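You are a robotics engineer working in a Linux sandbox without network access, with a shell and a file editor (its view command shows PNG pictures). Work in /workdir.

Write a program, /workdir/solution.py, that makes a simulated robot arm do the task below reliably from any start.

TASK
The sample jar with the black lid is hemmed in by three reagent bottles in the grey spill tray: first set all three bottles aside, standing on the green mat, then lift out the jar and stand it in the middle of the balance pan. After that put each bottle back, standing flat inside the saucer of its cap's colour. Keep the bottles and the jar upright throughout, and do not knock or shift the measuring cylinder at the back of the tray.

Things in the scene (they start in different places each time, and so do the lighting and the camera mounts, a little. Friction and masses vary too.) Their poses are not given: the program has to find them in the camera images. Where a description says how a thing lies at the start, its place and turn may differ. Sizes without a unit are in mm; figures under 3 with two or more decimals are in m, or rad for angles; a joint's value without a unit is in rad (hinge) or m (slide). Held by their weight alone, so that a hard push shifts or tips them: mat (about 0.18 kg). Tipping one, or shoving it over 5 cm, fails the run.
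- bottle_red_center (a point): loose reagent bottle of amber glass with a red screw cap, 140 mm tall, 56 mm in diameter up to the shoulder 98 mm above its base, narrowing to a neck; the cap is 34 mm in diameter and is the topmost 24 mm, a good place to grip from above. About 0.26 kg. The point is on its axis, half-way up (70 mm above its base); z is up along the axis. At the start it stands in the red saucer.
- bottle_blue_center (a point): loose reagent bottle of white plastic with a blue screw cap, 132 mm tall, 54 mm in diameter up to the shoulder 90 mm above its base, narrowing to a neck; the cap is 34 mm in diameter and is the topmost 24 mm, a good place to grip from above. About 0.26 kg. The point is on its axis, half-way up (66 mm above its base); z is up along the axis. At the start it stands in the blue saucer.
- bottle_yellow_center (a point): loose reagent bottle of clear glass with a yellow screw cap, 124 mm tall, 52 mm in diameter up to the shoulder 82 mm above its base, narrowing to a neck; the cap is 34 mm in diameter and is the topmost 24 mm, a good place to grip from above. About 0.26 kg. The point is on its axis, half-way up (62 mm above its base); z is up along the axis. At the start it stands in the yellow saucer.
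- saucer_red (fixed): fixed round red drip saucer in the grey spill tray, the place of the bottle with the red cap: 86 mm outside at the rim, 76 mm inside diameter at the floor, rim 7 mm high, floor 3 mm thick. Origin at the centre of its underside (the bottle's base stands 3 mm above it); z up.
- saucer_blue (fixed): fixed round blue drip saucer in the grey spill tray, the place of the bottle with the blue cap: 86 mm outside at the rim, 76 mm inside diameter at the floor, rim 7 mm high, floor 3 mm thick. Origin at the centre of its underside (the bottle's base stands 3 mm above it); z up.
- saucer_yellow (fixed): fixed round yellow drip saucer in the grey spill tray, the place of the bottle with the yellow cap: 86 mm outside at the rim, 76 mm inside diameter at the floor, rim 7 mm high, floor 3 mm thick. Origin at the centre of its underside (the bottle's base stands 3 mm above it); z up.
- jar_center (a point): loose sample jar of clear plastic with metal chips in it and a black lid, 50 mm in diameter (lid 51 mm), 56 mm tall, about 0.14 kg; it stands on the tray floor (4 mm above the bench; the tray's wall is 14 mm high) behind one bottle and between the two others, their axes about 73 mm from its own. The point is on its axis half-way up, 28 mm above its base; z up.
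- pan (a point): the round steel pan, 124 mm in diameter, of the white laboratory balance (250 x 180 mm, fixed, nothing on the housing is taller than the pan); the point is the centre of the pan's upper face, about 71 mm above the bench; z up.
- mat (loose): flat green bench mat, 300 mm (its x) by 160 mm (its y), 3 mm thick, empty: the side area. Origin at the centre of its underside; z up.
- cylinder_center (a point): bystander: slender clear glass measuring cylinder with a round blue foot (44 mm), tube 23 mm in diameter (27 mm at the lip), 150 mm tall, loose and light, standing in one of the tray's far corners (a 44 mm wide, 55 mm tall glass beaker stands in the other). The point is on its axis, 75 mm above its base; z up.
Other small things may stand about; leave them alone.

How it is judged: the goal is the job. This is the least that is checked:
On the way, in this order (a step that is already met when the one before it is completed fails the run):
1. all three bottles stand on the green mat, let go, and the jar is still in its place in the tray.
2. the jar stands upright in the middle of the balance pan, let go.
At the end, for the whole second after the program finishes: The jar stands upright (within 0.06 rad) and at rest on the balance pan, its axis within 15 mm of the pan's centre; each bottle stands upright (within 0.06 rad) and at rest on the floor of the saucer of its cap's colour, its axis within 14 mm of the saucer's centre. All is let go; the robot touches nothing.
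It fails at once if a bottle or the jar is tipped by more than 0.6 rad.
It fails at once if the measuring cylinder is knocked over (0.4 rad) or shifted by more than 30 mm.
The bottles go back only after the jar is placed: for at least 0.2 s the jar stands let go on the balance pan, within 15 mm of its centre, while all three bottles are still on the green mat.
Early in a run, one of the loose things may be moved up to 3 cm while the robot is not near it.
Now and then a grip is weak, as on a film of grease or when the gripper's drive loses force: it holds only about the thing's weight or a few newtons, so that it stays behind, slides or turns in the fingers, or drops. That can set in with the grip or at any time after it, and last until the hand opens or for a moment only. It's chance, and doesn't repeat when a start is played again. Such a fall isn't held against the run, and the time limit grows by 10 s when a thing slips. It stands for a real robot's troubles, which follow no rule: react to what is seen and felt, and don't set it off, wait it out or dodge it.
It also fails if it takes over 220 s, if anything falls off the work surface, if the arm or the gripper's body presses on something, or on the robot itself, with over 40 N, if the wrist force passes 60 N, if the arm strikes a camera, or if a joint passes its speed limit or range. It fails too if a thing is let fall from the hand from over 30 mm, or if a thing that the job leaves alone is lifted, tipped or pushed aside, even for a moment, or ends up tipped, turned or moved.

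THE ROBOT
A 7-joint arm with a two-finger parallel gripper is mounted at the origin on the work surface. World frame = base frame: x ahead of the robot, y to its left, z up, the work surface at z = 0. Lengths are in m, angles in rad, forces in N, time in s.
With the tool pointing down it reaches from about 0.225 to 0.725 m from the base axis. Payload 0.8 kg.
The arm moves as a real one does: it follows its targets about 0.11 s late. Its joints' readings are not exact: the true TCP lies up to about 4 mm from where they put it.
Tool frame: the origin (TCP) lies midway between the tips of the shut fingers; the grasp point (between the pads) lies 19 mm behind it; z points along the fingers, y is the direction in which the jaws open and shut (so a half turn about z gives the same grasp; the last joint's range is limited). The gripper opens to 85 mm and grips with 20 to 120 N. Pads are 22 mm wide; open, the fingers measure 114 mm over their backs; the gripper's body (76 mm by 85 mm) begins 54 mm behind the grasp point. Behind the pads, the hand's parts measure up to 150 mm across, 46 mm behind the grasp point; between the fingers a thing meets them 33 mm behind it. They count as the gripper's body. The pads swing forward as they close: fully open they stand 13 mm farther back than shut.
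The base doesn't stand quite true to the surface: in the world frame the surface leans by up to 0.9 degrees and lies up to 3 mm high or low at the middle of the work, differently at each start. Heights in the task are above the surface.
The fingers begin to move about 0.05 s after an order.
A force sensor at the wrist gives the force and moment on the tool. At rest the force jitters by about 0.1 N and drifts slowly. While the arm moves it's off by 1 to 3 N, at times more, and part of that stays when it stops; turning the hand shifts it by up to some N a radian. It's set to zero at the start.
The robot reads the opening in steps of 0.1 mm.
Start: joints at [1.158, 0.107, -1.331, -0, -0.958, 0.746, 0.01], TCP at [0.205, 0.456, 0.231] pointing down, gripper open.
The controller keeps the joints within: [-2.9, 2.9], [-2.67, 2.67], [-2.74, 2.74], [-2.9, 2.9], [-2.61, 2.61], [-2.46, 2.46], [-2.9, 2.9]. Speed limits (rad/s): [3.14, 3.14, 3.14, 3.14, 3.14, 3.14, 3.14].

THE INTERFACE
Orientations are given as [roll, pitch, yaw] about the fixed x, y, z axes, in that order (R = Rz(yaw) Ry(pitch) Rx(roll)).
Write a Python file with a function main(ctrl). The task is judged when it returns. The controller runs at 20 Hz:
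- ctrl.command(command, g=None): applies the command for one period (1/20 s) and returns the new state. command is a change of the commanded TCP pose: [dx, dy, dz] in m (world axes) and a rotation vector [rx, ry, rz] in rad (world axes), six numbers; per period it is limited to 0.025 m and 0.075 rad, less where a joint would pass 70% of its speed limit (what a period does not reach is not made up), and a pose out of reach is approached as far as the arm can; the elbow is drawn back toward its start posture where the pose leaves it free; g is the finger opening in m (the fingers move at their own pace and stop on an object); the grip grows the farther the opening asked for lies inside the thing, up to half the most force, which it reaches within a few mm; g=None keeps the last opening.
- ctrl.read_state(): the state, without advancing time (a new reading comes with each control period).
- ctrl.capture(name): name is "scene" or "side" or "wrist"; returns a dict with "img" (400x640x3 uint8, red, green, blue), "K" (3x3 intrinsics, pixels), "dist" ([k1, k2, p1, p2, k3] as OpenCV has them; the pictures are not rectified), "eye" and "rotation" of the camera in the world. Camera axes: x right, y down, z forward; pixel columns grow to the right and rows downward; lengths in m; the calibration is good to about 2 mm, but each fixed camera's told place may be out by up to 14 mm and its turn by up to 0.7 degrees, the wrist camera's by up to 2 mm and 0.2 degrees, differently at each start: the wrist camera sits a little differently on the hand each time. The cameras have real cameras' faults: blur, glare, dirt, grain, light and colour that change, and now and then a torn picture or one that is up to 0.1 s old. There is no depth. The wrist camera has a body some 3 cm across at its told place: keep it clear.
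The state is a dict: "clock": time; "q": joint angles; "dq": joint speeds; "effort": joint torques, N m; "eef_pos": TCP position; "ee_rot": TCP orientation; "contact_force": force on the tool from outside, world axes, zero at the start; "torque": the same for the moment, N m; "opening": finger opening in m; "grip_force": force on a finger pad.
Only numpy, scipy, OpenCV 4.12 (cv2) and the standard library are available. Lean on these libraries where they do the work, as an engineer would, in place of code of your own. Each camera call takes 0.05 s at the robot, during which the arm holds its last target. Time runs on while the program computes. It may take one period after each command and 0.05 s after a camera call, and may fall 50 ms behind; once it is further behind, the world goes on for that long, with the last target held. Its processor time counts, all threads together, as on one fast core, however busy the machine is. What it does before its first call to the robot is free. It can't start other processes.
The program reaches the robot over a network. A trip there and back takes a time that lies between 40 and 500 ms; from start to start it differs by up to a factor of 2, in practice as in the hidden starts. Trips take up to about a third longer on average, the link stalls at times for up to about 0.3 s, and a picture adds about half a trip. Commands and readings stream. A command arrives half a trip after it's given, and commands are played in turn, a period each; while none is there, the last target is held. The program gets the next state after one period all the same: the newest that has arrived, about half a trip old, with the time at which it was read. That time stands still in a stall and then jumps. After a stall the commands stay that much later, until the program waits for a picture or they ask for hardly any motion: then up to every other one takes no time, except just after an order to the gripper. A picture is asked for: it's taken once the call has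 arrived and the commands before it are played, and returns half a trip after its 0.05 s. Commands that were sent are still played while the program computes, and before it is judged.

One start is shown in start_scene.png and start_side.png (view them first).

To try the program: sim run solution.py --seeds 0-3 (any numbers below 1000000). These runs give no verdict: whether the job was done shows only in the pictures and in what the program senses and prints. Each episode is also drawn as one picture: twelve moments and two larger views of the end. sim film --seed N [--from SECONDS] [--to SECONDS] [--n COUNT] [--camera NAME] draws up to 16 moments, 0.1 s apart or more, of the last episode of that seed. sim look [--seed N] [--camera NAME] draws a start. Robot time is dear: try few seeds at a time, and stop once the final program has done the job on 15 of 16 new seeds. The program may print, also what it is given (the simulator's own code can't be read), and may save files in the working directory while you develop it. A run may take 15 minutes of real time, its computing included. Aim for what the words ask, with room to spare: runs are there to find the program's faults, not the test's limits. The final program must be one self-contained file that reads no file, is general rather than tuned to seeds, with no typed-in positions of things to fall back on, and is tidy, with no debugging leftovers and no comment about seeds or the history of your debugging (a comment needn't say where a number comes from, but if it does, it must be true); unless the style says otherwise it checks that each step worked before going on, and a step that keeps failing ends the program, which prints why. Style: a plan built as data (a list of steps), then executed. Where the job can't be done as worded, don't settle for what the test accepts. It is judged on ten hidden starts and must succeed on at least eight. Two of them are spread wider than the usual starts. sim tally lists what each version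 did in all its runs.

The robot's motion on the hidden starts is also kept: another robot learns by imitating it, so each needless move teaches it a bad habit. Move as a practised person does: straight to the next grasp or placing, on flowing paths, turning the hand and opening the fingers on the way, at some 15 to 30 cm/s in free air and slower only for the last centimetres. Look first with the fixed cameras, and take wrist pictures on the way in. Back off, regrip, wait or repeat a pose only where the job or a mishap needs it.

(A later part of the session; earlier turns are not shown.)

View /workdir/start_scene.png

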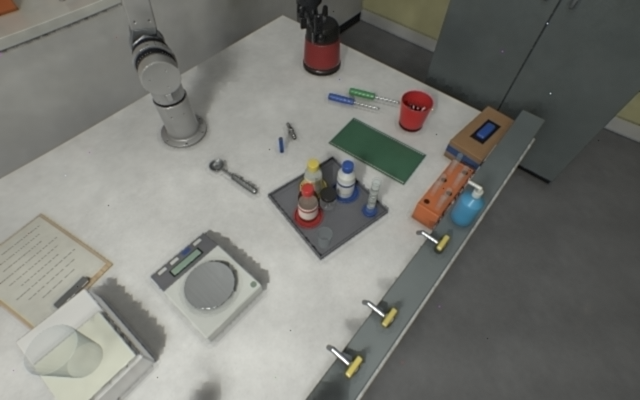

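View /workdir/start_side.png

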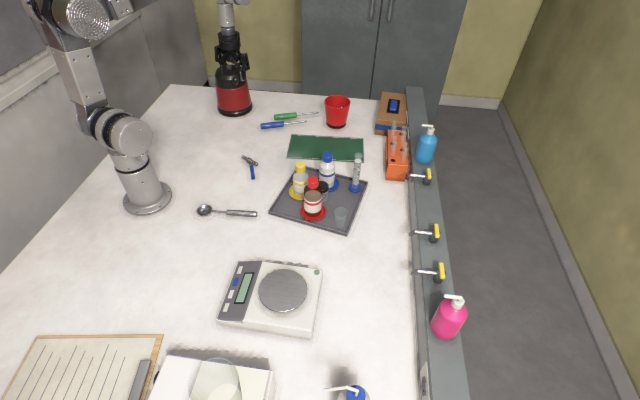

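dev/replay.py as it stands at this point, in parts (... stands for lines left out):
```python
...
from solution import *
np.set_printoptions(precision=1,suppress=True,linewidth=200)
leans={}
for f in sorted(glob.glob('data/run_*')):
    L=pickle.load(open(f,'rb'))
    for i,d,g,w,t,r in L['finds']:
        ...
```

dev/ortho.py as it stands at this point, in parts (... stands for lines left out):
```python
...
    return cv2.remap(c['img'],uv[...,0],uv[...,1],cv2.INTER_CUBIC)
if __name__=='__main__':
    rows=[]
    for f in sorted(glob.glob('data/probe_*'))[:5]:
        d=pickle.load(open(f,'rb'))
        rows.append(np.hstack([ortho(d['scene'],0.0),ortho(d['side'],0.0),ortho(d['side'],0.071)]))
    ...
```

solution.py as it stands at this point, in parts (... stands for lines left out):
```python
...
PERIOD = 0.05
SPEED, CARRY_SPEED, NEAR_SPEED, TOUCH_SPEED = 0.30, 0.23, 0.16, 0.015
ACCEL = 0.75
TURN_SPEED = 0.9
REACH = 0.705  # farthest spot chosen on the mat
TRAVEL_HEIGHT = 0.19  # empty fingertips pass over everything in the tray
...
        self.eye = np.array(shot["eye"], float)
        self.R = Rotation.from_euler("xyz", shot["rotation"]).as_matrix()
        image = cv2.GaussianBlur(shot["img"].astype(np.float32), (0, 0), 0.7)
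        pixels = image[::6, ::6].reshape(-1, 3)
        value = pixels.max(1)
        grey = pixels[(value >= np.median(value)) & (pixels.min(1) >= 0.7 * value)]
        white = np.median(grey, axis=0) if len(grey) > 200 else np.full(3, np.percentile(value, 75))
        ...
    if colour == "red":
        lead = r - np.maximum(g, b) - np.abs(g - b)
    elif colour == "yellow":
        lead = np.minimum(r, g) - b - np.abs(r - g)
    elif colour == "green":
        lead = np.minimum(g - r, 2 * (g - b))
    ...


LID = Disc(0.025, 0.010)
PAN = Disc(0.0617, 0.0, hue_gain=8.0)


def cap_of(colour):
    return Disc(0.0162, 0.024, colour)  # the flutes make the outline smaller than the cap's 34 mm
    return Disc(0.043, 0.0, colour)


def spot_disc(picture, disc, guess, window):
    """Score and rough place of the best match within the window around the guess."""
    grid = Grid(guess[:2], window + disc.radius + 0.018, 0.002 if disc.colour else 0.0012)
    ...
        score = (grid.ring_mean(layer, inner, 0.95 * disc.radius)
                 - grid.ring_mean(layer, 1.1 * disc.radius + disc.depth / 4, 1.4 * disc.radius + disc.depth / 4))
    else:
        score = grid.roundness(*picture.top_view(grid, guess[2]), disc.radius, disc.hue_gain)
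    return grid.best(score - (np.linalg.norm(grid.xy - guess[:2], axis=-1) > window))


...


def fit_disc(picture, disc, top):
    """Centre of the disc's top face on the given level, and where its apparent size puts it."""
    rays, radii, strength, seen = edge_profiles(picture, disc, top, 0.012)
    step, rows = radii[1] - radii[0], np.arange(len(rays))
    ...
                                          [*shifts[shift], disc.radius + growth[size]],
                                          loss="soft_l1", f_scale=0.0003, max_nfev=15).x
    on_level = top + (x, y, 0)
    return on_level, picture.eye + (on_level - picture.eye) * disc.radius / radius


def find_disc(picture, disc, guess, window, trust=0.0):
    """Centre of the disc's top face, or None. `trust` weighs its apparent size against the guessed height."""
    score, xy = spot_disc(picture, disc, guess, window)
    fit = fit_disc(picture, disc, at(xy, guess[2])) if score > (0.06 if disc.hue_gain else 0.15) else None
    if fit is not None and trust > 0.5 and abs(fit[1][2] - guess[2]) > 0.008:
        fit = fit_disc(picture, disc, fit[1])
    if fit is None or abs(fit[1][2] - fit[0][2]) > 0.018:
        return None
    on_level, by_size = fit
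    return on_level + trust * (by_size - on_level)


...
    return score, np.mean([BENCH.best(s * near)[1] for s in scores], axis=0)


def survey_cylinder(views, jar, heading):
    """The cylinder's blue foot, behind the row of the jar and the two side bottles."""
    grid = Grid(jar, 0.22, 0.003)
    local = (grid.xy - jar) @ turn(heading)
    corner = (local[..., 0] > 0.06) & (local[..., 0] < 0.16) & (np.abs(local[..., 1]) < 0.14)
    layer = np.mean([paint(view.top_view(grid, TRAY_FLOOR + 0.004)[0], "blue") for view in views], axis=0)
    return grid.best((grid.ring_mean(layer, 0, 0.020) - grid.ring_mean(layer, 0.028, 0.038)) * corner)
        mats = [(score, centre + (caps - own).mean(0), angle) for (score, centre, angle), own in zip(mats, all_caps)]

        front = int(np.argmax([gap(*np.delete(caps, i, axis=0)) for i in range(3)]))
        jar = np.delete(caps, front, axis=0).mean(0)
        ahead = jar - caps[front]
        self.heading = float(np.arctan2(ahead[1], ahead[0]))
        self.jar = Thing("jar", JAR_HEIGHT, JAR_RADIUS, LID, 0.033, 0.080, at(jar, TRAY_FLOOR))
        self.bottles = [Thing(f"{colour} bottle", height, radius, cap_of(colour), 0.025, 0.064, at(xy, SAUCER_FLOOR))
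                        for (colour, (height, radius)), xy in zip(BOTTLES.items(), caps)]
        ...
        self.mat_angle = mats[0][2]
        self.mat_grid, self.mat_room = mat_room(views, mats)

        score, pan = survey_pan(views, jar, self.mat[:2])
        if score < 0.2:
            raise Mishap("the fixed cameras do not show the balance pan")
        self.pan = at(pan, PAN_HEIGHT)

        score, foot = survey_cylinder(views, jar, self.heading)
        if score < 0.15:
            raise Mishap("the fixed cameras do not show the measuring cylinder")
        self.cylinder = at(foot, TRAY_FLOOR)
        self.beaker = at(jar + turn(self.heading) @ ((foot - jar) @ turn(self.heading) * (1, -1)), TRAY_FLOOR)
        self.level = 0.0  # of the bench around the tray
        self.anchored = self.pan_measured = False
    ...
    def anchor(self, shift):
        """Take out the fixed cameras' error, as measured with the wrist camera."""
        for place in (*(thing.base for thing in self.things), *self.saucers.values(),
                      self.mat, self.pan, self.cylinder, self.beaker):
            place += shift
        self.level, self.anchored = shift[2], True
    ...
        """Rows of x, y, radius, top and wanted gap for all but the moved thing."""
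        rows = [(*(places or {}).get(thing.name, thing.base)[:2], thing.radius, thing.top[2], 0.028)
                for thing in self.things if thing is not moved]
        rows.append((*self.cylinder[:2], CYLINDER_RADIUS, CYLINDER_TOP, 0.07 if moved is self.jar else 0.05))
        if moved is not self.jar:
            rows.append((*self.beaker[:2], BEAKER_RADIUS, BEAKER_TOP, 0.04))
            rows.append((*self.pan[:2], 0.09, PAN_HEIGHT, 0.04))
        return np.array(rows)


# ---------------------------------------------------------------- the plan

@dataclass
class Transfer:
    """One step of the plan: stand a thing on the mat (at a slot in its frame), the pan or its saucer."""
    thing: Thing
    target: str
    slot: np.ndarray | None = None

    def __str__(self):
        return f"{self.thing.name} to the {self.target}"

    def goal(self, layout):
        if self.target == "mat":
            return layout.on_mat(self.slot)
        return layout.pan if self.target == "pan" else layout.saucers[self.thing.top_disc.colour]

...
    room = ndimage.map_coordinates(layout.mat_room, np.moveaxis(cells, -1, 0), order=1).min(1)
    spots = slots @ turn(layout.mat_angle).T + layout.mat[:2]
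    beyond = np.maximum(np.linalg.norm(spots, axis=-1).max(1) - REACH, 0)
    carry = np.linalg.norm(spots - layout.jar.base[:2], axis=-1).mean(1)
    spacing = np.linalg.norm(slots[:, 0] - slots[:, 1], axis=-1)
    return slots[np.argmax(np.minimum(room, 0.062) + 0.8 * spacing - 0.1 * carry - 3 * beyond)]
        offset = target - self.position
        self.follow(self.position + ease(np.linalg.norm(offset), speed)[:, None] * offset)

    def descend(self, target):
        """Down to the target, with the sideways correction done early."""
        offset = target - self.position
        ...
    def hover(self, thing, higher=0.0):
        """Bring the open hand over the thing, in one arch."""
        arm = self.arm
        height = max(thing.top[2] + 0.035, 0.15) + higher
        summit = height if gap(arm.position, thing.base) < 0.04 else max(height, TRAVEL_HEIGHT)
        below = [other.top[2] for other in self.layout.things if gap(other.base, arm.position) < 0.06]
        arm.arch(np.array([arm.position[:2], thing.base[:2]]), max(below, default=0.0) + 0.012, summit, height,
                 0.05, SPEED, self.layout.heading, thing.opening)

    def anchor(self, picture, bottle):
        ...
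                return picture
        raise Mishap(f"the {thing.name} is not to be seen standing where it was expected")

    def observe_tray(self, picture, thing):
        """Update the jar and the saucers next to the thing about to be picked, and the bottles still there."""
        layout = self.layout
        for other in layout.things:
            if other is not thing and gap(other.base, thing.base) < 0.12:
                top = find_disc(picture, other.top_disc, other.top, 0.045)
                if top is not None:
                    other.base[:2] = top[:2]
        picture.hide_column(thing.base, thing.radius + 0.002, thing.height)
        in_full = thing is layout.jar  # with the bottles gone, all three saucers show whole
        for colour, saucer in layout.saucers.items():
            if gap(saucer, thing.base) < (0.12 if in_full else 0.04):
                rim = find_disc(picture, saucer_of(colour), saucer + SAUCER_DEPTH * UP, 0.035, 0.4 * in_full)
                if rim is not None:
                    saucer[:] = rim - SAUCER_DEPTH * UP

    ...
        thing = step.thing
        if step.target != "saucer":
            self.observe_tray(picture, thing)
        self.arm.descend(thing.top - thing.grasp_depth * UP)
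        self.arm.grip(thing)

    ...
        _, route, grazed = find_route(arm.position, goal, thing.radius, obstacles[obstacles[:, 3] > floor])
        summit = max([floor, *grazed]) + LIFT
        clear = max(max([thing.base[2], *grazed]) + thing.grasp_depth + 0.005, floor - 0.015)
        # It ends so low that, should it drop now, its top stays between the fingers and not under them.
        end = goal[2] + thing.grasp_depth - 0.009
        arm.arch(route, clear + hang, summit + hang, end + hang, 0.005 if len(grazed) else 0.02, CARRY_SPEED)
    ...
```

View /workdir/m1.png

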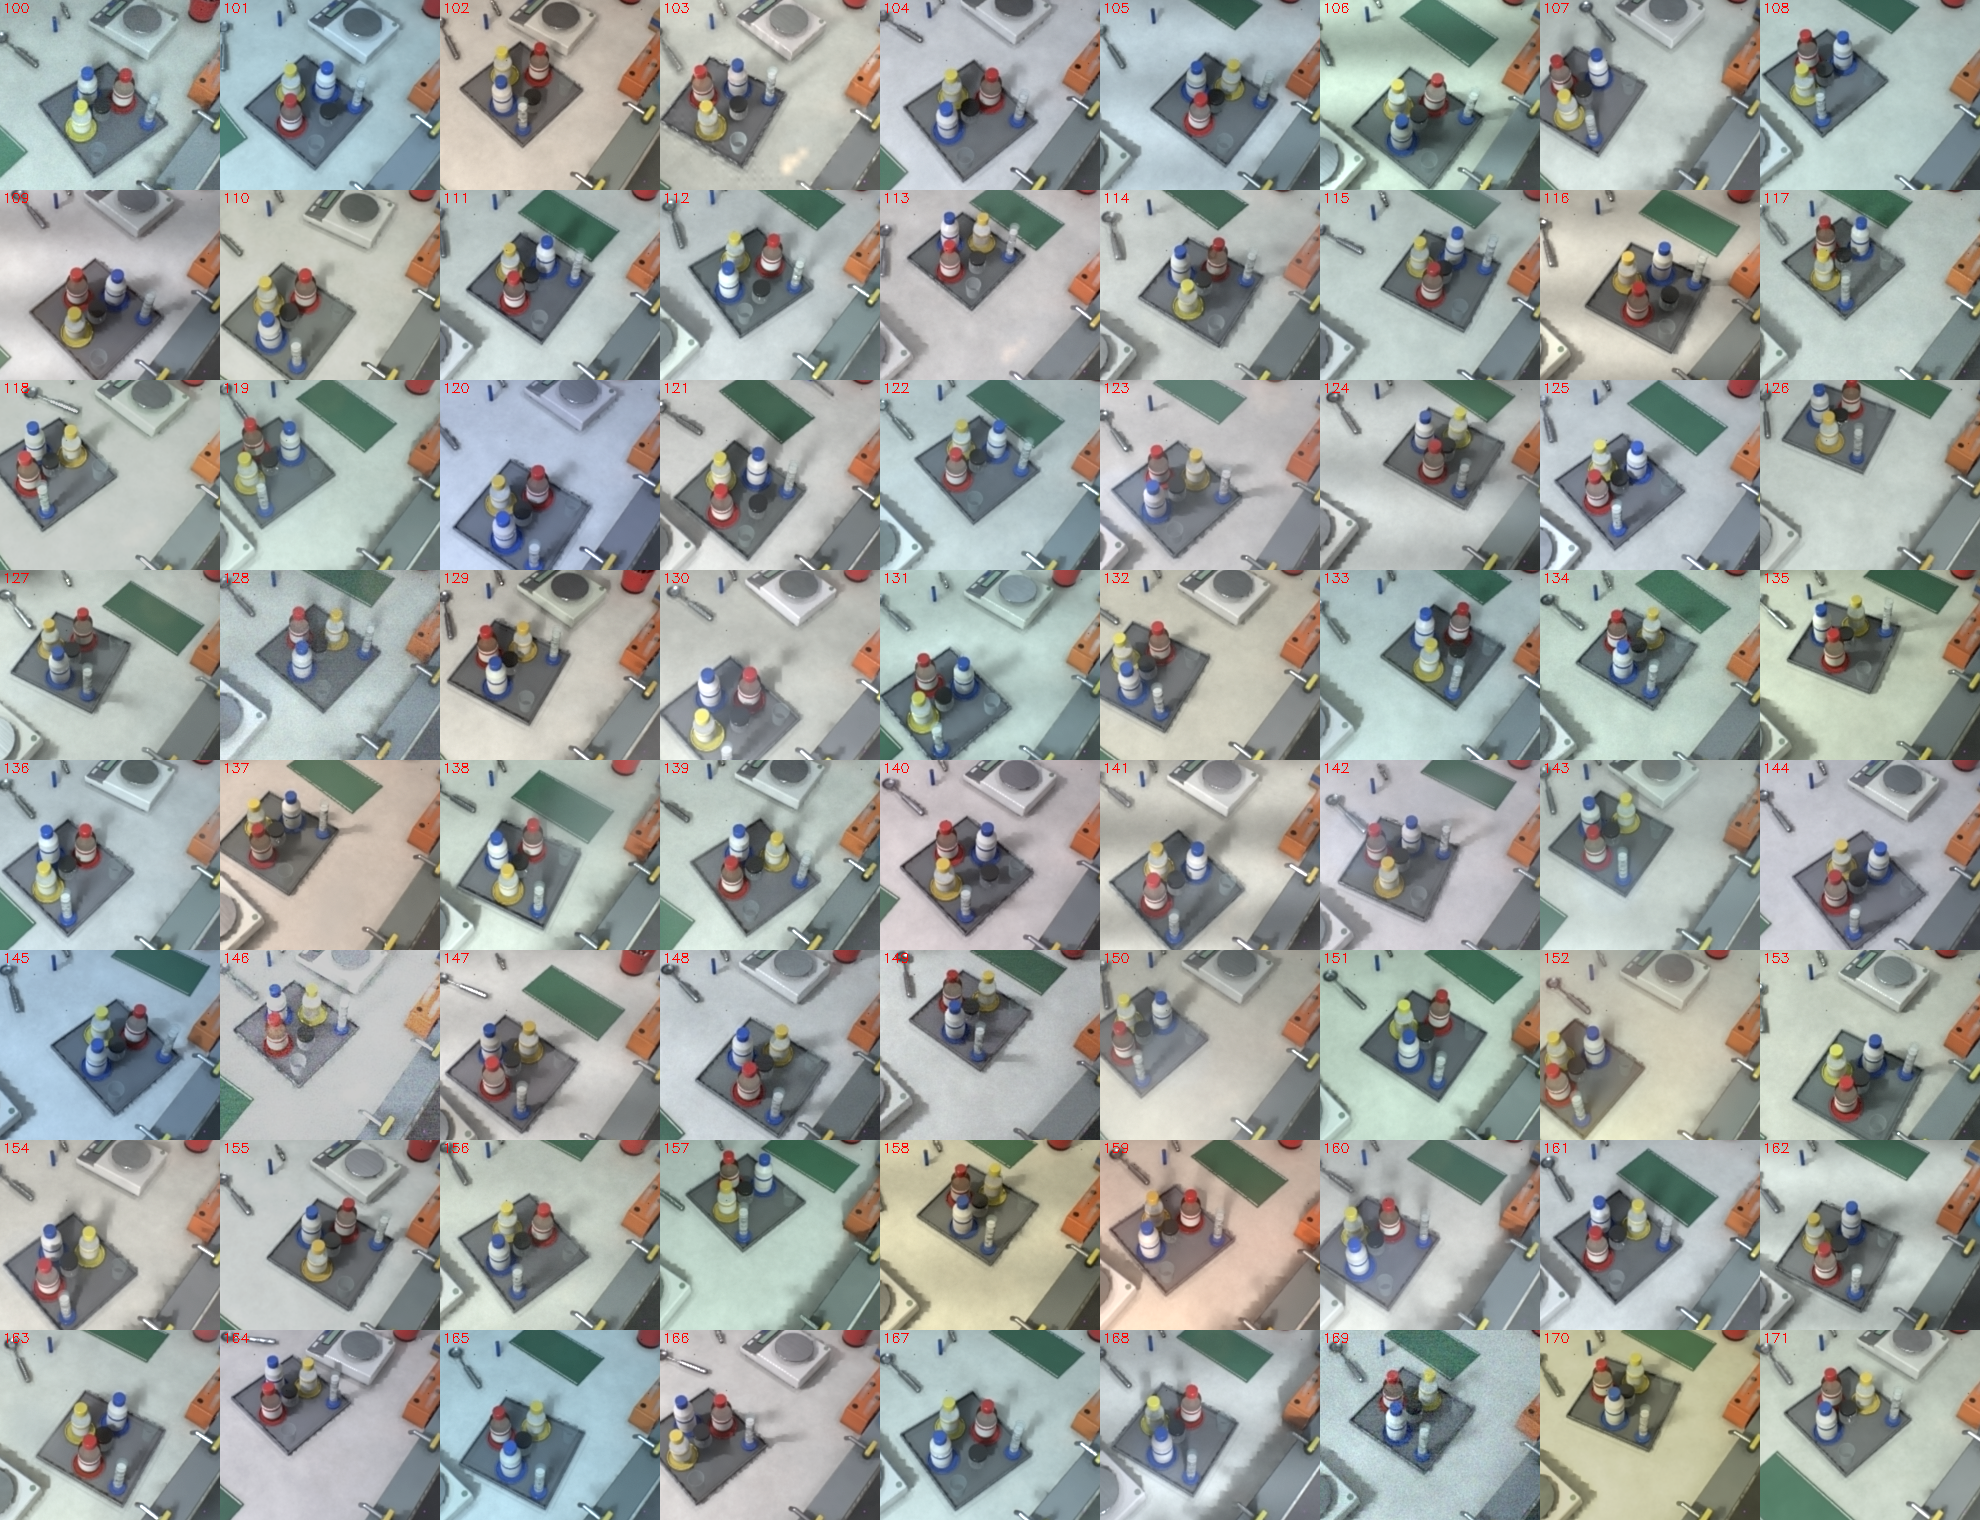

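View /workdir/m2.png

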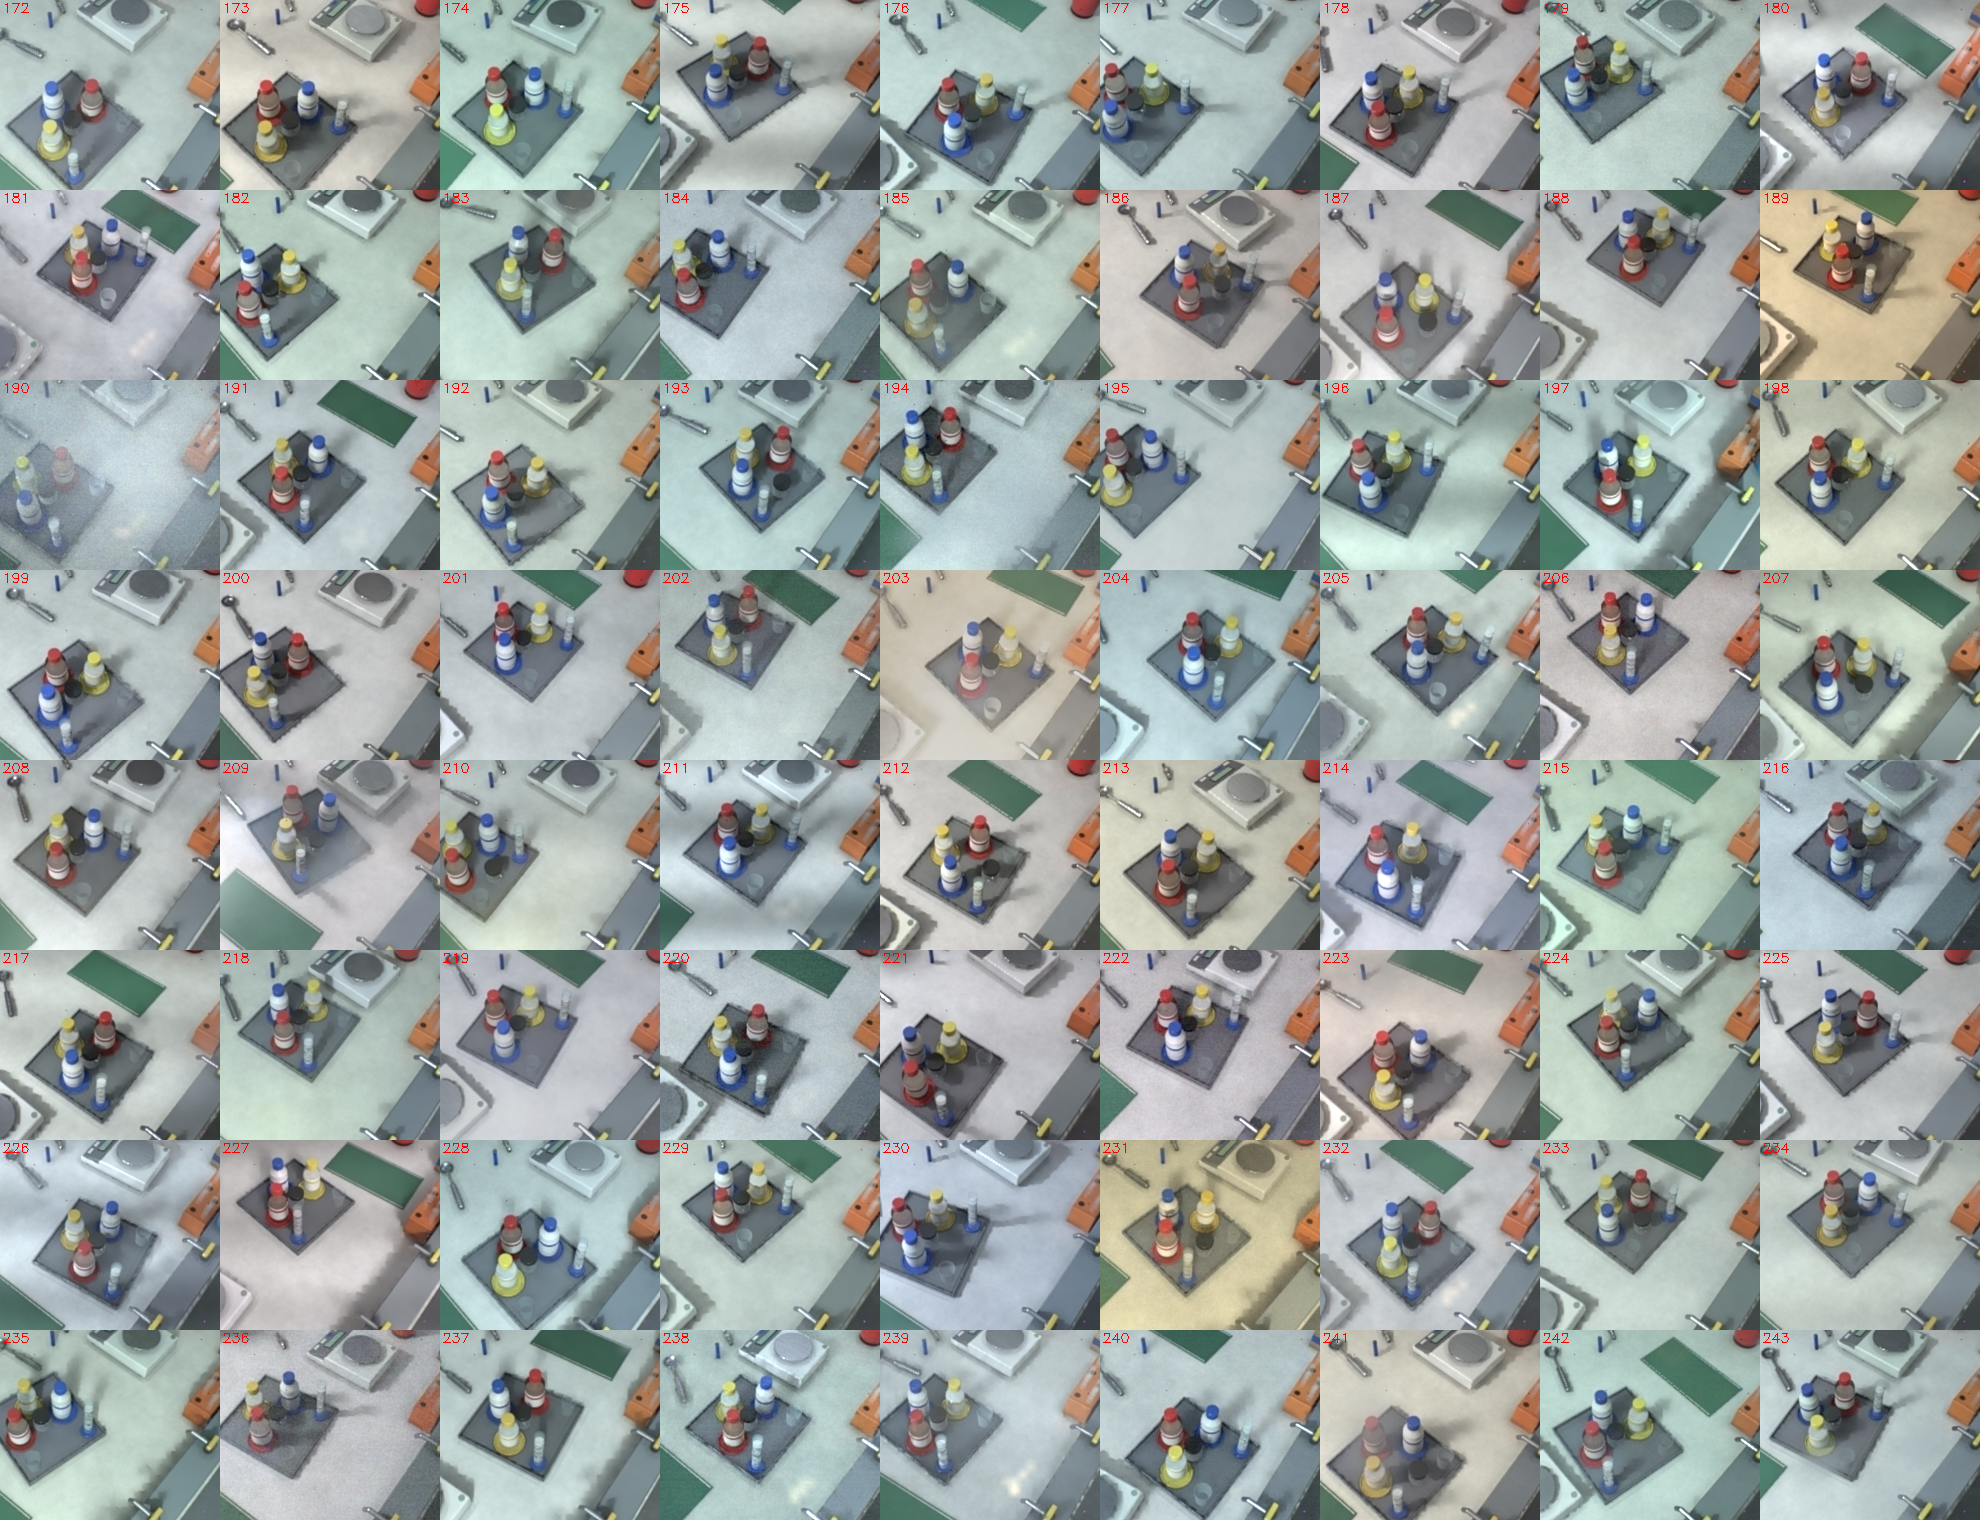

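```bash
cd /workdir; for s in $(seq 100 243); do f=$(sim look --seed $s --camera side | awk '{print $2}'); cp $f looks/s$s.png; done; rm -f pics/look_*
cat > dev/patch7.py <<'E'
s=open('solution.py').read()
def rep(a,b):
    global s
    assert s.count(a)==1,a
    s=s.replace(a,b)
def block(a,b,new):
    global s
    i=s.index(a); j=s.index(b,i) if b else len(s)
    s=s[:i]+new+s[j:]
rep("np.minimum(r, g) - b - np.abs(r - g)","np.minimum(r, g) - b - 0.5 * np.abs(r - g)")
rep('''        pixels = image[::6, ::6].reshape(-1, 3)
''','''        veil = np.percentile(image[::6, ::6].min(-1), 0.5) - 15  # glare lifts even the darkest parts
        image = np.maximum(image - max(veil, 0), 0).astype(np.float32)
        pixels = image[::6, ::6].reshape(-1, 3)
''')
rep('''def spot_disc(''','''def lid_likeness(grid, image, seen):
    """For each cell of a top view, how much a round, dark, colourless lid seems to be centred there."""
    brightest = image.max(-1)
    tinge = grid.ring_mean((brightest - image.min(-1)) / (brightest + 0.1), 0, 0.8 * LID.radius)
    light = np.log(brightest + 0.05)
    darkness = grid.ring_mean(light, 1.15 * LID.radius, 1.5 * LID.radius) - grid.ring_mean(light, 0, 0.85 * LID.radius)
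    return (grid.roundness(image, seen, LID.radius) * np.clip((0.4 - tinge) / 0.15, 0, 1)
            * np.clip(0.3 + darkness / 0.3, 0, 1.5))


def spot_disc(''')
rep('''    else:
        score = grid.roundness(*picture''','''    elif disc == LID:
        score = lid_likeness(grid, *picture.top_view(grid, guess[2]))
    else:
        score = grid.roundness(*picture''')
rep('''"""Centre of the disc's top face on the given level, and where its apparent size puts it."""''',
    '''"""Centre of the disc's top face on the given level, where its apparent size puts it, and the votes for it."""''')
rep("disc.radius / radius\n","disc.radius / radius, tally[size, shift]\n")
block("    fit = fit_disc(picture, disc, at(xy, guess[2])) if score","    if fit is not None and trust",'''    if score < (0.06 if disc == PAN else 0.15):
        return None
    starts = [at(xy, guess[2]), guess] if 0.002 < gap(xy, guess) < 0.015 else [at(xy, guess[2])]
    fits = [fit_disc(picture, disc, start) for start in starts]
    fit = max((fit for fit in fits if fit is not None), key=lambda fit: fit[2], default=None)
''')
rep("on_level, by_size = fit\n","on_level, by_size, _ = fit\n")
rep('''PAN = Disc(0.0617, 0.0, hue_gain=8.0)
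''','''PAN = Disc(0.0617, 0.0, hue_gain=8.0)
CYLINDER_FOOT = Disc(0.022, 0.0, "blue")
''')
rep('''def survey_cylinder(views, jar, heading):
    """The cylinder's blue foot, behind the row of the jar and the two side bottles."""
    grid = Grid(jar, 0.22, 0.003)
    local = (grid.xy - jar) @ turn(heading)
''','''def survey_jar(views, middle, heading):
    """The jar's lid, between the side bottles or further back in the tray."""
    grid = Grid(middle, 0.17, 0.002)
    local = (grid.xy - middle) @ turn(heading)
    free = (local[..., 0] > -0.02) & (local[..., 0] < 0.12) & (np.abs(local[..., 1]) < 0.02 + np.abs(local[..., 0]) / 2)
    scores = [lid_likeness(grid, *view.top_view(grid, TRAY_FLOOR + JAR_HEIGHT)) for view in views]
    return grid.best(np.sum([np.maximum(ndimage.maximum_filter(s, 5) + s, 0) ** 2 for s in scores], axis=0) * free)[1]


def survey_cylinder(views, middle, heading):
    """The cylinder's blue foot, in a far corner of the tray."""
    grid = Grid(middle, 0.22, 0.003)
    local = (grid.xy - middle) @ turn(heading)
''')
rep('''        jar = np.delete(caps, front, axis=0).mean(0)
        ahead = jar - caps[front]
        self.heading = float(np.arctan2(ahead[1], ahead[0]))
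''','''        middle = np.delete(caps, front, axis=0).mean(0)
        ahead = middle - caps[front]
        self.heading = float(np.arctan2(ahead[1], ahead[0]))
        self.middle = at(middle, TRAY_FLOOR)
        jar = survey_jar(views, middle, self.heading)
''')
rep("LID, 0.033, 0.080","LID, 0.031, 0.076")
rep("survey_pan(views, jar,","survey_pan(views, middle,")
rep("survey_cylinder(views, jar,","survey_cylinder(views, middle,")
rep("at(jar + turn(self.heading) @ ((foot - jar) @ turn(self.heading) * (1, -1)), TRAY_FLOOR)",
    "at(middle + turn(self.heading) @ ((foot - middle) @ turn(self.heading) * (1, -1)), TRAY_FLOOR)")
rep("self.mat, self.pan, self.cylinder","self.middle, self.mat, self.pan, self.cylinder")
rep("spots - layout.jar.base[:2]","spots - layout.middle[:2]")
rep('''        rows.append((*self.cylinder[:2], CYLINDER_RADIUS, CYLINDER_TOP, 0.07 if moved is self.jar else 0.05))
        if moved is not self.jar:
''','''        if moved is self.jar:  # the fingers around the jar stand out beyond it
            rows.append((*self.cylinder[:2], CYLINDER_RADIUS + 0.02, CYLINDER_TOP, 0.05))
        else:
            rows.append((*self.cylinder[:2], CYLINDER_RADIUS, CYLINDER_TOP, 0.05))
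''')
rep('''        return np.array(rows)
''','''        return np.array(rows)

    def hand_room(self, thing, yaw):
        """Least gap between the open hand, lowered over the thing at this yaw, and whatever stands near."""
        tips = thing.top[2] - thing.grasp_depth
        columns = [(other.base, other.top_disc.radius, other.top[2]) for other in self.things if other is not thing]
        columns += [(self.cylinder, CYLINDER_RADIUS, CYLINDER_TOP), (self.beaker, BEAKER_RADIUS + 0.008, BEAKER_TOP)]
        gaps = [np.hypot(*np.maximum(np.abs((place - thing.base)[:2] @ turn(yaw) - centre) - half, 0)) - radius
                for place, radius, top in columns
                for centre, half, above_tips in HAND if top > tips + above_tips]
        return min(gaps, default=np.inf)

    def grasp_yaw(self, thing, preferred):
        """The yaw nearest the preferred one that leaves the hand enough room."""
        yaws = preferred + np.arange(-22, 23) * 0.1
        yaws = yaws[np.abs(yaws - self.heading) < 2.05]
        return max(yaws, key=lambda yaw: min(self.hand_room(thing, yaw), HAND_ROOM) - 0.004 * abs(yaw - preferred))
''')
rep('''# Motion.
''','''# The open hand seen from above, as boxes: centre, half size, height above the fingertips (m).
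HAND = [((0.0, 0.0), (0.012, 0.053), -0.005),  # fingers
        ((0.0, 0.0), (0.020, 0.075), 0.045),  # finger links
        ((0.0, 0.0), (0.038, 0.043), 0.065),  # body
        ((0.065, 0.005), (0.030, 0.020), 0.115)]  # wrist camera
HAND_ROOM = 0.028

# Motion.
''')
rep("TURN_SPEED = 0.9","TURN_SPEED = 1.1")
block("    def descend(","    def arch(",'''    def descend(self, target, yaw=None):
        """Down to the target, with the sideways correction and any turn done early."""
        offset, twist = target - self.position, 0.0 if yaw is None else yaw - self.yaw
        across = ease(max(np.hypot(*offset[:2]), abs(twist) * NEAR_SPEED / TURN_SPEED), NEAR_SPEED)
        down = ease(offset[2], NEAR_SPEED)
        start = max(len(across) - min(len(down) // 2 + 2, 6), 0)
        count = max(len(across), start + len(down))
        across, down = delayed(across, 0, count), delayed(down, start, count)
        self.follow(self.position + np.outer(across, offset * (1, 1, 0)) + np.outer(down, offset * UP),
                    self.yaw + across * twist)

''')
rep("max(thing.top[2] + 0.035, 0.15) + higher","max(thing.top[2] + 0.035, CYLINDER_TOP + 0.014) + higher")
rep("0.05, SPEED, self.layout.heading, thing.opening)","0.05, SPEED, self.layout.grasp_yaw(thing, self.layout.heading), thing.opening)")
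block("    def observe_tray(","        in_full =",'''    def observe_tray(self, picture, thing):
        """Update the jar, the cylinder and the saucers around the thing about to be picked."""
        layout = self.layout
        if thing is not layout.jar:
            further_back = layout.middle + at(turn(layout.heading) @ (0.05, 0), JAR_HEIGHT)
            lid = find_disc(picture, LID, layout.jar.top, 0.02)
            lid = find_disc(picture, LID, further_back, 0.065) if lid is None else lid
            if lid is not None:
                layout.jar.base[:2] = lid[:2]
        picture.hide_column(thing.base, thing.radius + 0.002, thing.height)
        foot = find_disc(picture, CYLINDER_FOOT, layout.cylinder + 0.005 * UP, 0.035)
        if foot is not None:
            layout.cylinder[:2] = foot[:2]
''')
rep("self.arm.descend(thing.top - thing.grasp_depth * UP)","self.arm.descend(thing.top - thing.grasp_depth * UP, self.layout.grasp_yaw(thing, self.arm.yaw))")
rep('''        # It ends so low''','''        if thing is self.layout.jar and gap(thing.base, self.layout.cylinder) < 0.115:
            clear = summit  # the finger links must be above the cylinder before the hand sets off
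        # It ends so low''')
open('solution.py','w').write(s)
E
python3 dev/patch7.py
cat > dev/t_lid.py <<'E'
import sys,glob,pickle,time; sys.path.insert(0,'.')
from solution import *
np.set_printoptions(precision=1,suppress=True,linewidth=200)
for f in sorted(glob.glob('data/run_*')):
    L=pickle.load(open(f,'rb')); lay=Layout([Picture(p[1]) for p in L['pics'][:2]])
    print(f[-9:],'jar',(lay.jar.base-lay.middle)[:2]@turn(lay.heading)*1000,'cyl',(lay.cylinder-lay.middle)[:2]@turn(lay.heading)*1000,'yaw %.2f'%(lay.grasp_yaw(lay.jar,lay.heading)-lay.heading)); out=[]
    for i,d,g,w,t,r in L['finds']:
        if d[2] is None and d[0]<.03:
            n,c,s=L['pics'][i]; p=Picture(c); p.hide_fingers(s)
            sc,xy=spot_disc(p,LID,g,w); q=find_disc(p,LID,g,w,t)
            out.append('%d:%.2f%s%s'%(i,sc,'-' if r is None else '+','-' if q is None else '+'))
    print('    ',*out)
E
python3 dev/t_lid.py; python3 dev/replay.py | grep -v None, | grep -v "0.01, None" | head -70
```

```bash
cd /workdir; cat > dev/t_looks.py <<'E'
import sys,glob,pickle,time; sys.path.insert(0,'.')
from solution import *
np.set_printoptions(precision=0,suppress=True,linewidth=200)
D=[pickle.load(open(f,'rb')) for f in sorted(glob.glob('data/probe_*'))]
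cal={n:{k:np.mean([d[n][k] for d in D],0) for k in('K','dist','eye','rotation')} for n in('scene','side')}
R=[];ims=[]
for s in range(100,244):
    row=[]
    for n,pre in(('scene',''),('side','s')):
        p=Picture(dict(cal[n],img=cv2.imread(f'looks/{pre}{s}.png')[...,::-1].copy()))
        b=survey_bottles(p); m=survey_mat(p); v=[b[0],m[0],0,0,0,0]
        if b[0]>2 and m[0]>.4:
            caps=b[1]; front=int(np.argmax([gap(*np.delete(caps,i,axis=0)) for i in range(3)])); mid=np.delete(caps,front,axis=0).mean(0); h=np.arctan2(*(mid-caps[front])[::-1])
            j=survey_jar([p],mid,h); pan=survey_pan([p],mid,m[1]); cy=survey_cylinder([p],mid,h)
            v[2:]=[pan[0],cy[0],*((j-mid)@turn(h))]
            if n=='scene':
                im=np.clip(p.image*200,0,255).astype(np.uint8)
                for P in [at(c,hh[0]+.007) for c,hh in zip(caps,BOTTLES.values())]+[at(j,.06),at(cy[1],.008),at(pan[1],.071),at(m[1],0)]: cv2.circle(im,tuple(p.project(P).round().astype(int).tolist()),2,(0,255,0),-1)
                im=np.ascontiguousarray(im[110:340,170:440]); cv2.putText(im,str(s),(2,12),0,.45,(255,0,0),1); ims.append((s,im,v))
        row+=v
        if v[0]<2.6 or v[1]<.55 or v[2]<.3 or v[3]<.25: print(s,n,['%.2f'%x for x in v[:4]])
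    R.append(row)
R=np.array(R); print('back',[(100+i,(r[4:6]*1000).round().tolist()) for i,r in enumerate(R) if r[4]>.025])
sel=[im for s,im,v in ims if v[4]>.025 or v[0]<3 or s in(101,102,112,113,116,121,140,167,187,193,207,210,212,214,231,233,241,190,203,209,150,146)][:49]
while len(sel)%7: sel.append(sel[0]*0)
cv2.imwrite('m.png',np.vstack([np.hstack(sel[i:i+7]) for i in range(0,len(sel),7)])[...,::-1])
E
python3 dev/t_looks.py
```

View /workdir/m.png

```text
13232.pkl jar [ 0.5 -1.9] cyl [94.5 81.5] yaw -1.00
     2:0.78++ 5:0.41++ 8:0.71++ 11:0.74++ 12:0.40++ 13:0.66++
82073.pkl jar [ 4.5 -7.7] cyl [106.6  72.9] yaw 0.90
     2:0.66++ 5:0.36++ 8:0.70++ 11:0.82++ 12:0.37++ 13:0.69++
88755.pkl jar [ 4.1 -5.9] cyl [  95.1 -100. ] yaw 0.90
     2:0.30++ 5:0.44++ 8:0.86++ 11:0.73++ 12:0.33++ 13:0.60++
89435.pkl jar [42.  1.] cyl [102.5  79.6] yaw -1.50
     2:0.42++ 5:0.22-- 8:0.92++ 11:0.99++ 12:0.38++ 13:0.90++
01403.pkl jar [ 2.8 -6.7] cyl [102.8  71.4] yaw 0.90
     2:0.79++ 5:0.41++ 8:0.94++ 11:0.87++ 13:0.97++ 14:0.32++ 15:0.60++
80010.pkl jar [ 1.3 -6.2] cyl [103.4 -99.4] yaw -1.10
     2:0.31++
03034.pkl jar [ 4.5 -5.6] cyl [  94.6 -108.6] yaw 0.90
     2:0.82++ 8:0.36++ 12:0.72++
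63184.pkl jar [ 5.1 -5.1] cyl [104.   76.1] yaw -1.10
     2:0.72++ 3:0.78++ 6:0.39++ 9:0.72++ 10:0.72++ 13:0.69++ 14:0.07-- 14:0.12-- 14:0.50++ 15:0.54-- 15:0.53++ 16:0.52-- 16:0.53++ 17:0.53-- 17:0.51-+ 17:0.40-+ 17:0.29-- 17:0.53-- 17:0.51-+ 17:0.40-+ 17:0.29-- 18:0.42-- 18:0.44-- 18:0.38-- 18:0.32-- 18:0.42-- 18:0.44-- 18:0.38-- 18:0.32--
09464.pkl jar [78.1 -0.2] cyl [98.  81.5] yaw -1.50
     2:0.25++ 5:0.10-- 8:0.16-- 11:0.18-- 12:0.12-- 12:0.13-- 12:0.10-- 12:0.12+- 13:0.11-- 13:0.12-- 13:0.11+- 14:0.17-- 14:0.18+- 15:0.17-- 15:0.18+- 16:0.15-- 16:0.16+-
24013.pkl jar [ 31.4 -16.7] cyl [101.2 -88.6] yaw 0.90
     2:0.32++ 5:0.25++ 8:0.73++ 11:0.76++ 12:0.42++ 13:0.94++
28781.pkl jar [60.4 -3.6] cyl [ 97.6 -95.3] yaw 1.40
     2:0.15-- 5:0.06+- 8:0.12-- 11:1.06++ 12:0.34++ 13:0.72++
35606.pkl jar [ 2.5 -5.8] cyl [  96.2 -106.4] yaw 0.90
     2:0.46++ 5:0.26++ 6:0.19++ 9:0.62++ 12:0.78++ 13:0.36++ 14:0.90++
13232.pkl 12 (0.062, 0.0, None) 0.045 [ 4.5  1.5 -2.9] [ 5.   0.8 -0.7] 0.02
82073.pkl 12 (0.062, 0.0, None) 0.045 [-7.  -0.4 -3.8] [-6.8 -0.3 -3.4] 0.022
88755.pkl 2 (0.043, 0.0, 'blue') 0.05 [ -1.2 -12.7   1.6] [ -4.6 -12.   -7.8] 0.014
88755.pkl 12 (0.062, 0.0, None) 0.045 [3.9 0.3 0.2] [3.9 0.6 0.7] 0.019
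89435.pkl 2 (0.043, 0.0, 'red') 0.05 [ 9.6 -7.8 -1.4] None 0.009
89435.pkl 3 (0.0162, 0.024, 'red') 0.018 [-3.2  0.  -4.8] [-4.3  0.1 -7. ] 0.015
89435.pkl 12 (0.062, 0.0, None) 0.045 None [-9.4  6.  -3. ] 0.02
01403.pkl 2 (0.043, 0.0, 'red') 0.05 [-7.4  8.6 -1.4] [-10.3   9.4  -9.9] 0.014
01403.pkl 2 (0.0162, 0.024, 'yellow') 0.035 None [-1.7  2.5  0. ] 0.008
01403.pkl 14 (0.062, 0.0, None) 0.045 None [-0.8 -7.2  1.2] 0.019
80010.pkl 5 (0.0162, 0.024, 'blue') 0.13 None [  15.7 -118.9   -4.1] 0.009
80010.pkl 7 (0.0162, 0.024, 'blue') 0.13 None [  18.  -115.4    2.1] 0.008
03034.pkl 2 (0.043, 0.0, 'red') 0.035 [ 1.3 -0.9  0. ] None 0.009
63184.pkl 14 (0.0617, 0.0, None) 0.035 None None 0.015
63184.pkl 15 (0.0617, 0.0, None) 0.035 [2.4 2.4 0. ] [2.6 2.3 0. ] 0.017
63184.pkl 16 (0.0617, 0.0, None) 0.035 [ 0.6 -0.5  0. ] [ 0.6 -0.5  0. ] 0.014
09464.pkl 12 (0.043, 0.0, 'yellow') 0.035 None [-0.   0.1 -0.6] 0.012
09464.pkl 13 (0.0617, 0.0, None) 0.035 None None 0.009
09464.pkl 13 (0.043, 0.0, 'yellow') 0.035 None [-0.1  0.1 -0.7] 0.007
09464.pkl 14 (0.0617, 0.0, None) 0.035 None None 0.009
09464.pkl 14 (0.043, 0.0, 'yellow') 0.035 None [-0.2 -0.  -0.6] 0.007
09464.pkl 15 (0.0617, 0.0, None) 0.035 None None 0.009
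09464.pkl 15 (0.043, 0.0, 'yellow') 0.035 None [-0.2 -0.1 -0.5] 0.007
09464.pkl 16 (0.0617, 0.0, None) 0.035 None None 0.009
09464.pkl 16 (0.043, 0.0, 'yellow') 0.035 None [-0.2  0.  -0.6] 0.007
24013.pkl 5 (0.043, 0.0, 'red') 0.035 [-0.1 -4.2  0. ] None 0.007
24013.pkl 12 (0.0617, 0.0, None) 0.035 [ 2.5  1.2 -0.1] [1.6 2.3 0.8] 0.016
24013.pkl 13 (0.0617, 0.0, None) 0.035 [0.1 0.2 0. ] [0.1 0.3 0. ] 0.013
28781.pkl 2 (0.043, 0.0, 'red') 0.05 [ 5.9 -4.4 -0.3] None 0.008
28781.pkl 2 (0.043, 0.0, 'red') 0.035 [-0.  0.  0.] None 0.007
28781.pkl 6 (0.0162, 0.024, 'yellow') 0.018 [-12.9  -3.6   2.6] [-3.1 -0.9  0.6] 0.009
28781.pkl 12 (0.0617, 0.0, None) 0.035 [-5.6  2.7 -0.4] [-7.1  1.2  0.7] 0.017
28781.pkl 13 (0.0617, 0.0, None) 0.035 [ 0.2 -1.   0. ] [ 0.2 -1.   0. ] 0.015
28781.pkl 18 (0.0162, 0.024, 'yellow') 0.018 [-12.2  -3.    3.4] [-3.5 -0.5 -0.7] 0.01
28781.pkl 19 (0.0162, 0.024, 'yellow') 0.025 None [1.8 1.  0. ] 0.01
35606.pkl 5 (0.043, 0.0, 'red') 0.035 [1.  8.4 0. ] None 0.007
35606.pkl 6 (0.043, 0.0, 'red') 0.035 [-0.   0.3  0. ] None 0.007
35606.pkl 13 (0.0617, 0.0, None) 0.035 [-3.4 20.4 -1.2] [-3.4 20.4 -1.2] 0.013
35606.pkl 14 (0.0617, 0.0, None) 0.035 [-1.5  0.5  0. ] [-1.1  0.6  0. ] 0.013
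('blue', 0.018) 18 mean [-6.3 -0.4] max [22.5 12.9] zeros 4
('blue', 0.025) 18 mean [-1.5 -1.7] max [13.  12.9] zeros 2
('blue', 0.055) 11 mean [-5.3  1.8] max [11.6 12.6] zeros 2
('blue', 0.06) 10 mean [ 0.4 -6.1] max [11.7 12.9] zeros 2
('red', 0.018) 19 mean [-0.8 -0.2] max [30.7 11.4] zeros 10
('red', 0.025) 19 mean [4.4 0.6] max [20.3 11.6] zeros 6
('red', 0.05) 2 mean [10.  -3.4] max [10.5  8.9] zeros 0
('red', 0.055) 12 mean [-3.9  4.5] max [19.4 21. ] zeros 2
('red', 0.06) 11 mean [ 1.9 -1.4] max [10.5 11.3] zeros 2
('yellow', 0.018) 19 mean [-3.1  4.9] max [21.  70.7] zeros 11
('yellow', 0.025) 19 mean [0.9 2.2] max [25.6 14.4] zeros 7
('yellow', 0.05) 2 mean [ 5. -7.] max [ 9.9 14. ] zeros 1
('yellow', 0.055) 11 mean [-2.9  6.5] max [12.4 14.4] zeros 2
('yellow', 0.06) 8 mean [ 2.8 -0.4] max [14.6 11.1] zeros 4
0.005682468414306641
```

```text
115 scene ['3.84', '0.29', '0.00', '0.00']
130 scene ['3.82', '0.39', '0.00', '0.00']
138 scene ['3.68', '-0.37', '0.00', '0.00']
142 scene ['3.48', '0.49', '0.66', '0.83']
143 scene ['3.47', '0.06', '0.00', '0.00']
146 side ['3.48', '-0.73', '0.00', '0.00']
150 scene ['3.33', '-0.16', '0.00', '0.00']
154 scene ['4.10', '0.47', '0.61', '0.71']
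168 side ['3.76', '0.84', '0.28', '0.71']
169 side ['2.93', '0.53', '0.78', '0.90']
177 scene ['3.84', '0.51', '0.51', '0.82']
178 side ['3.80', '0.52', '0.82', '0.93']
183 scene ['3.46', '-0.59', '0.00', '0.00']
190 scene ['-22.94', '0.60', '0.00', '0.00']
200 side ['3.66', '0.53', '0.79', '0.75']
205 side ['3.62', '-0.35', '0.00', '0.00']
211 side ['3.72', '0.01', '0.00', '0.00']
218 side ['3.29', '-0.29', '0.00', '0.00']
221 scene ['4.04', '0.21', '0.00', '0.00']
225 side ['3.69', '0.54', '0.66', '0.94']
235 side ['3.52', '0.28', '0.00', '0.00']
241 scene ['-0.03', '0.75', '0.00', '0.00']
back [(101, [66.0, 6.0]), (102, [62.0, -13.0]), (103, [45.0, 5.0]), (112, [70.0, -14.0]), (113, [51.0, -7.0]), (116, [63.0, -9.0]), (121, [70.0, -6.0]), (133, [46.0, -4.0]), (140, [75.0, 16.0]), (146, [57.0, -10.0]), (167, [65.0, 2.0]), (186, [50.0, 18.0]), (187, [67.0, 13.0]), (193, [79.0, 1.0]), (207, [60.0, 7.0]), (209, [59.0, -12.0]), (210, [74.0, -2.0]), (212, [77.0, 8.0]), (214, [66.0, -3.0]), (231, [71.0, -3.0]), (233, [62.0, 2.0]), (234, [42.0, -40.0])]
```

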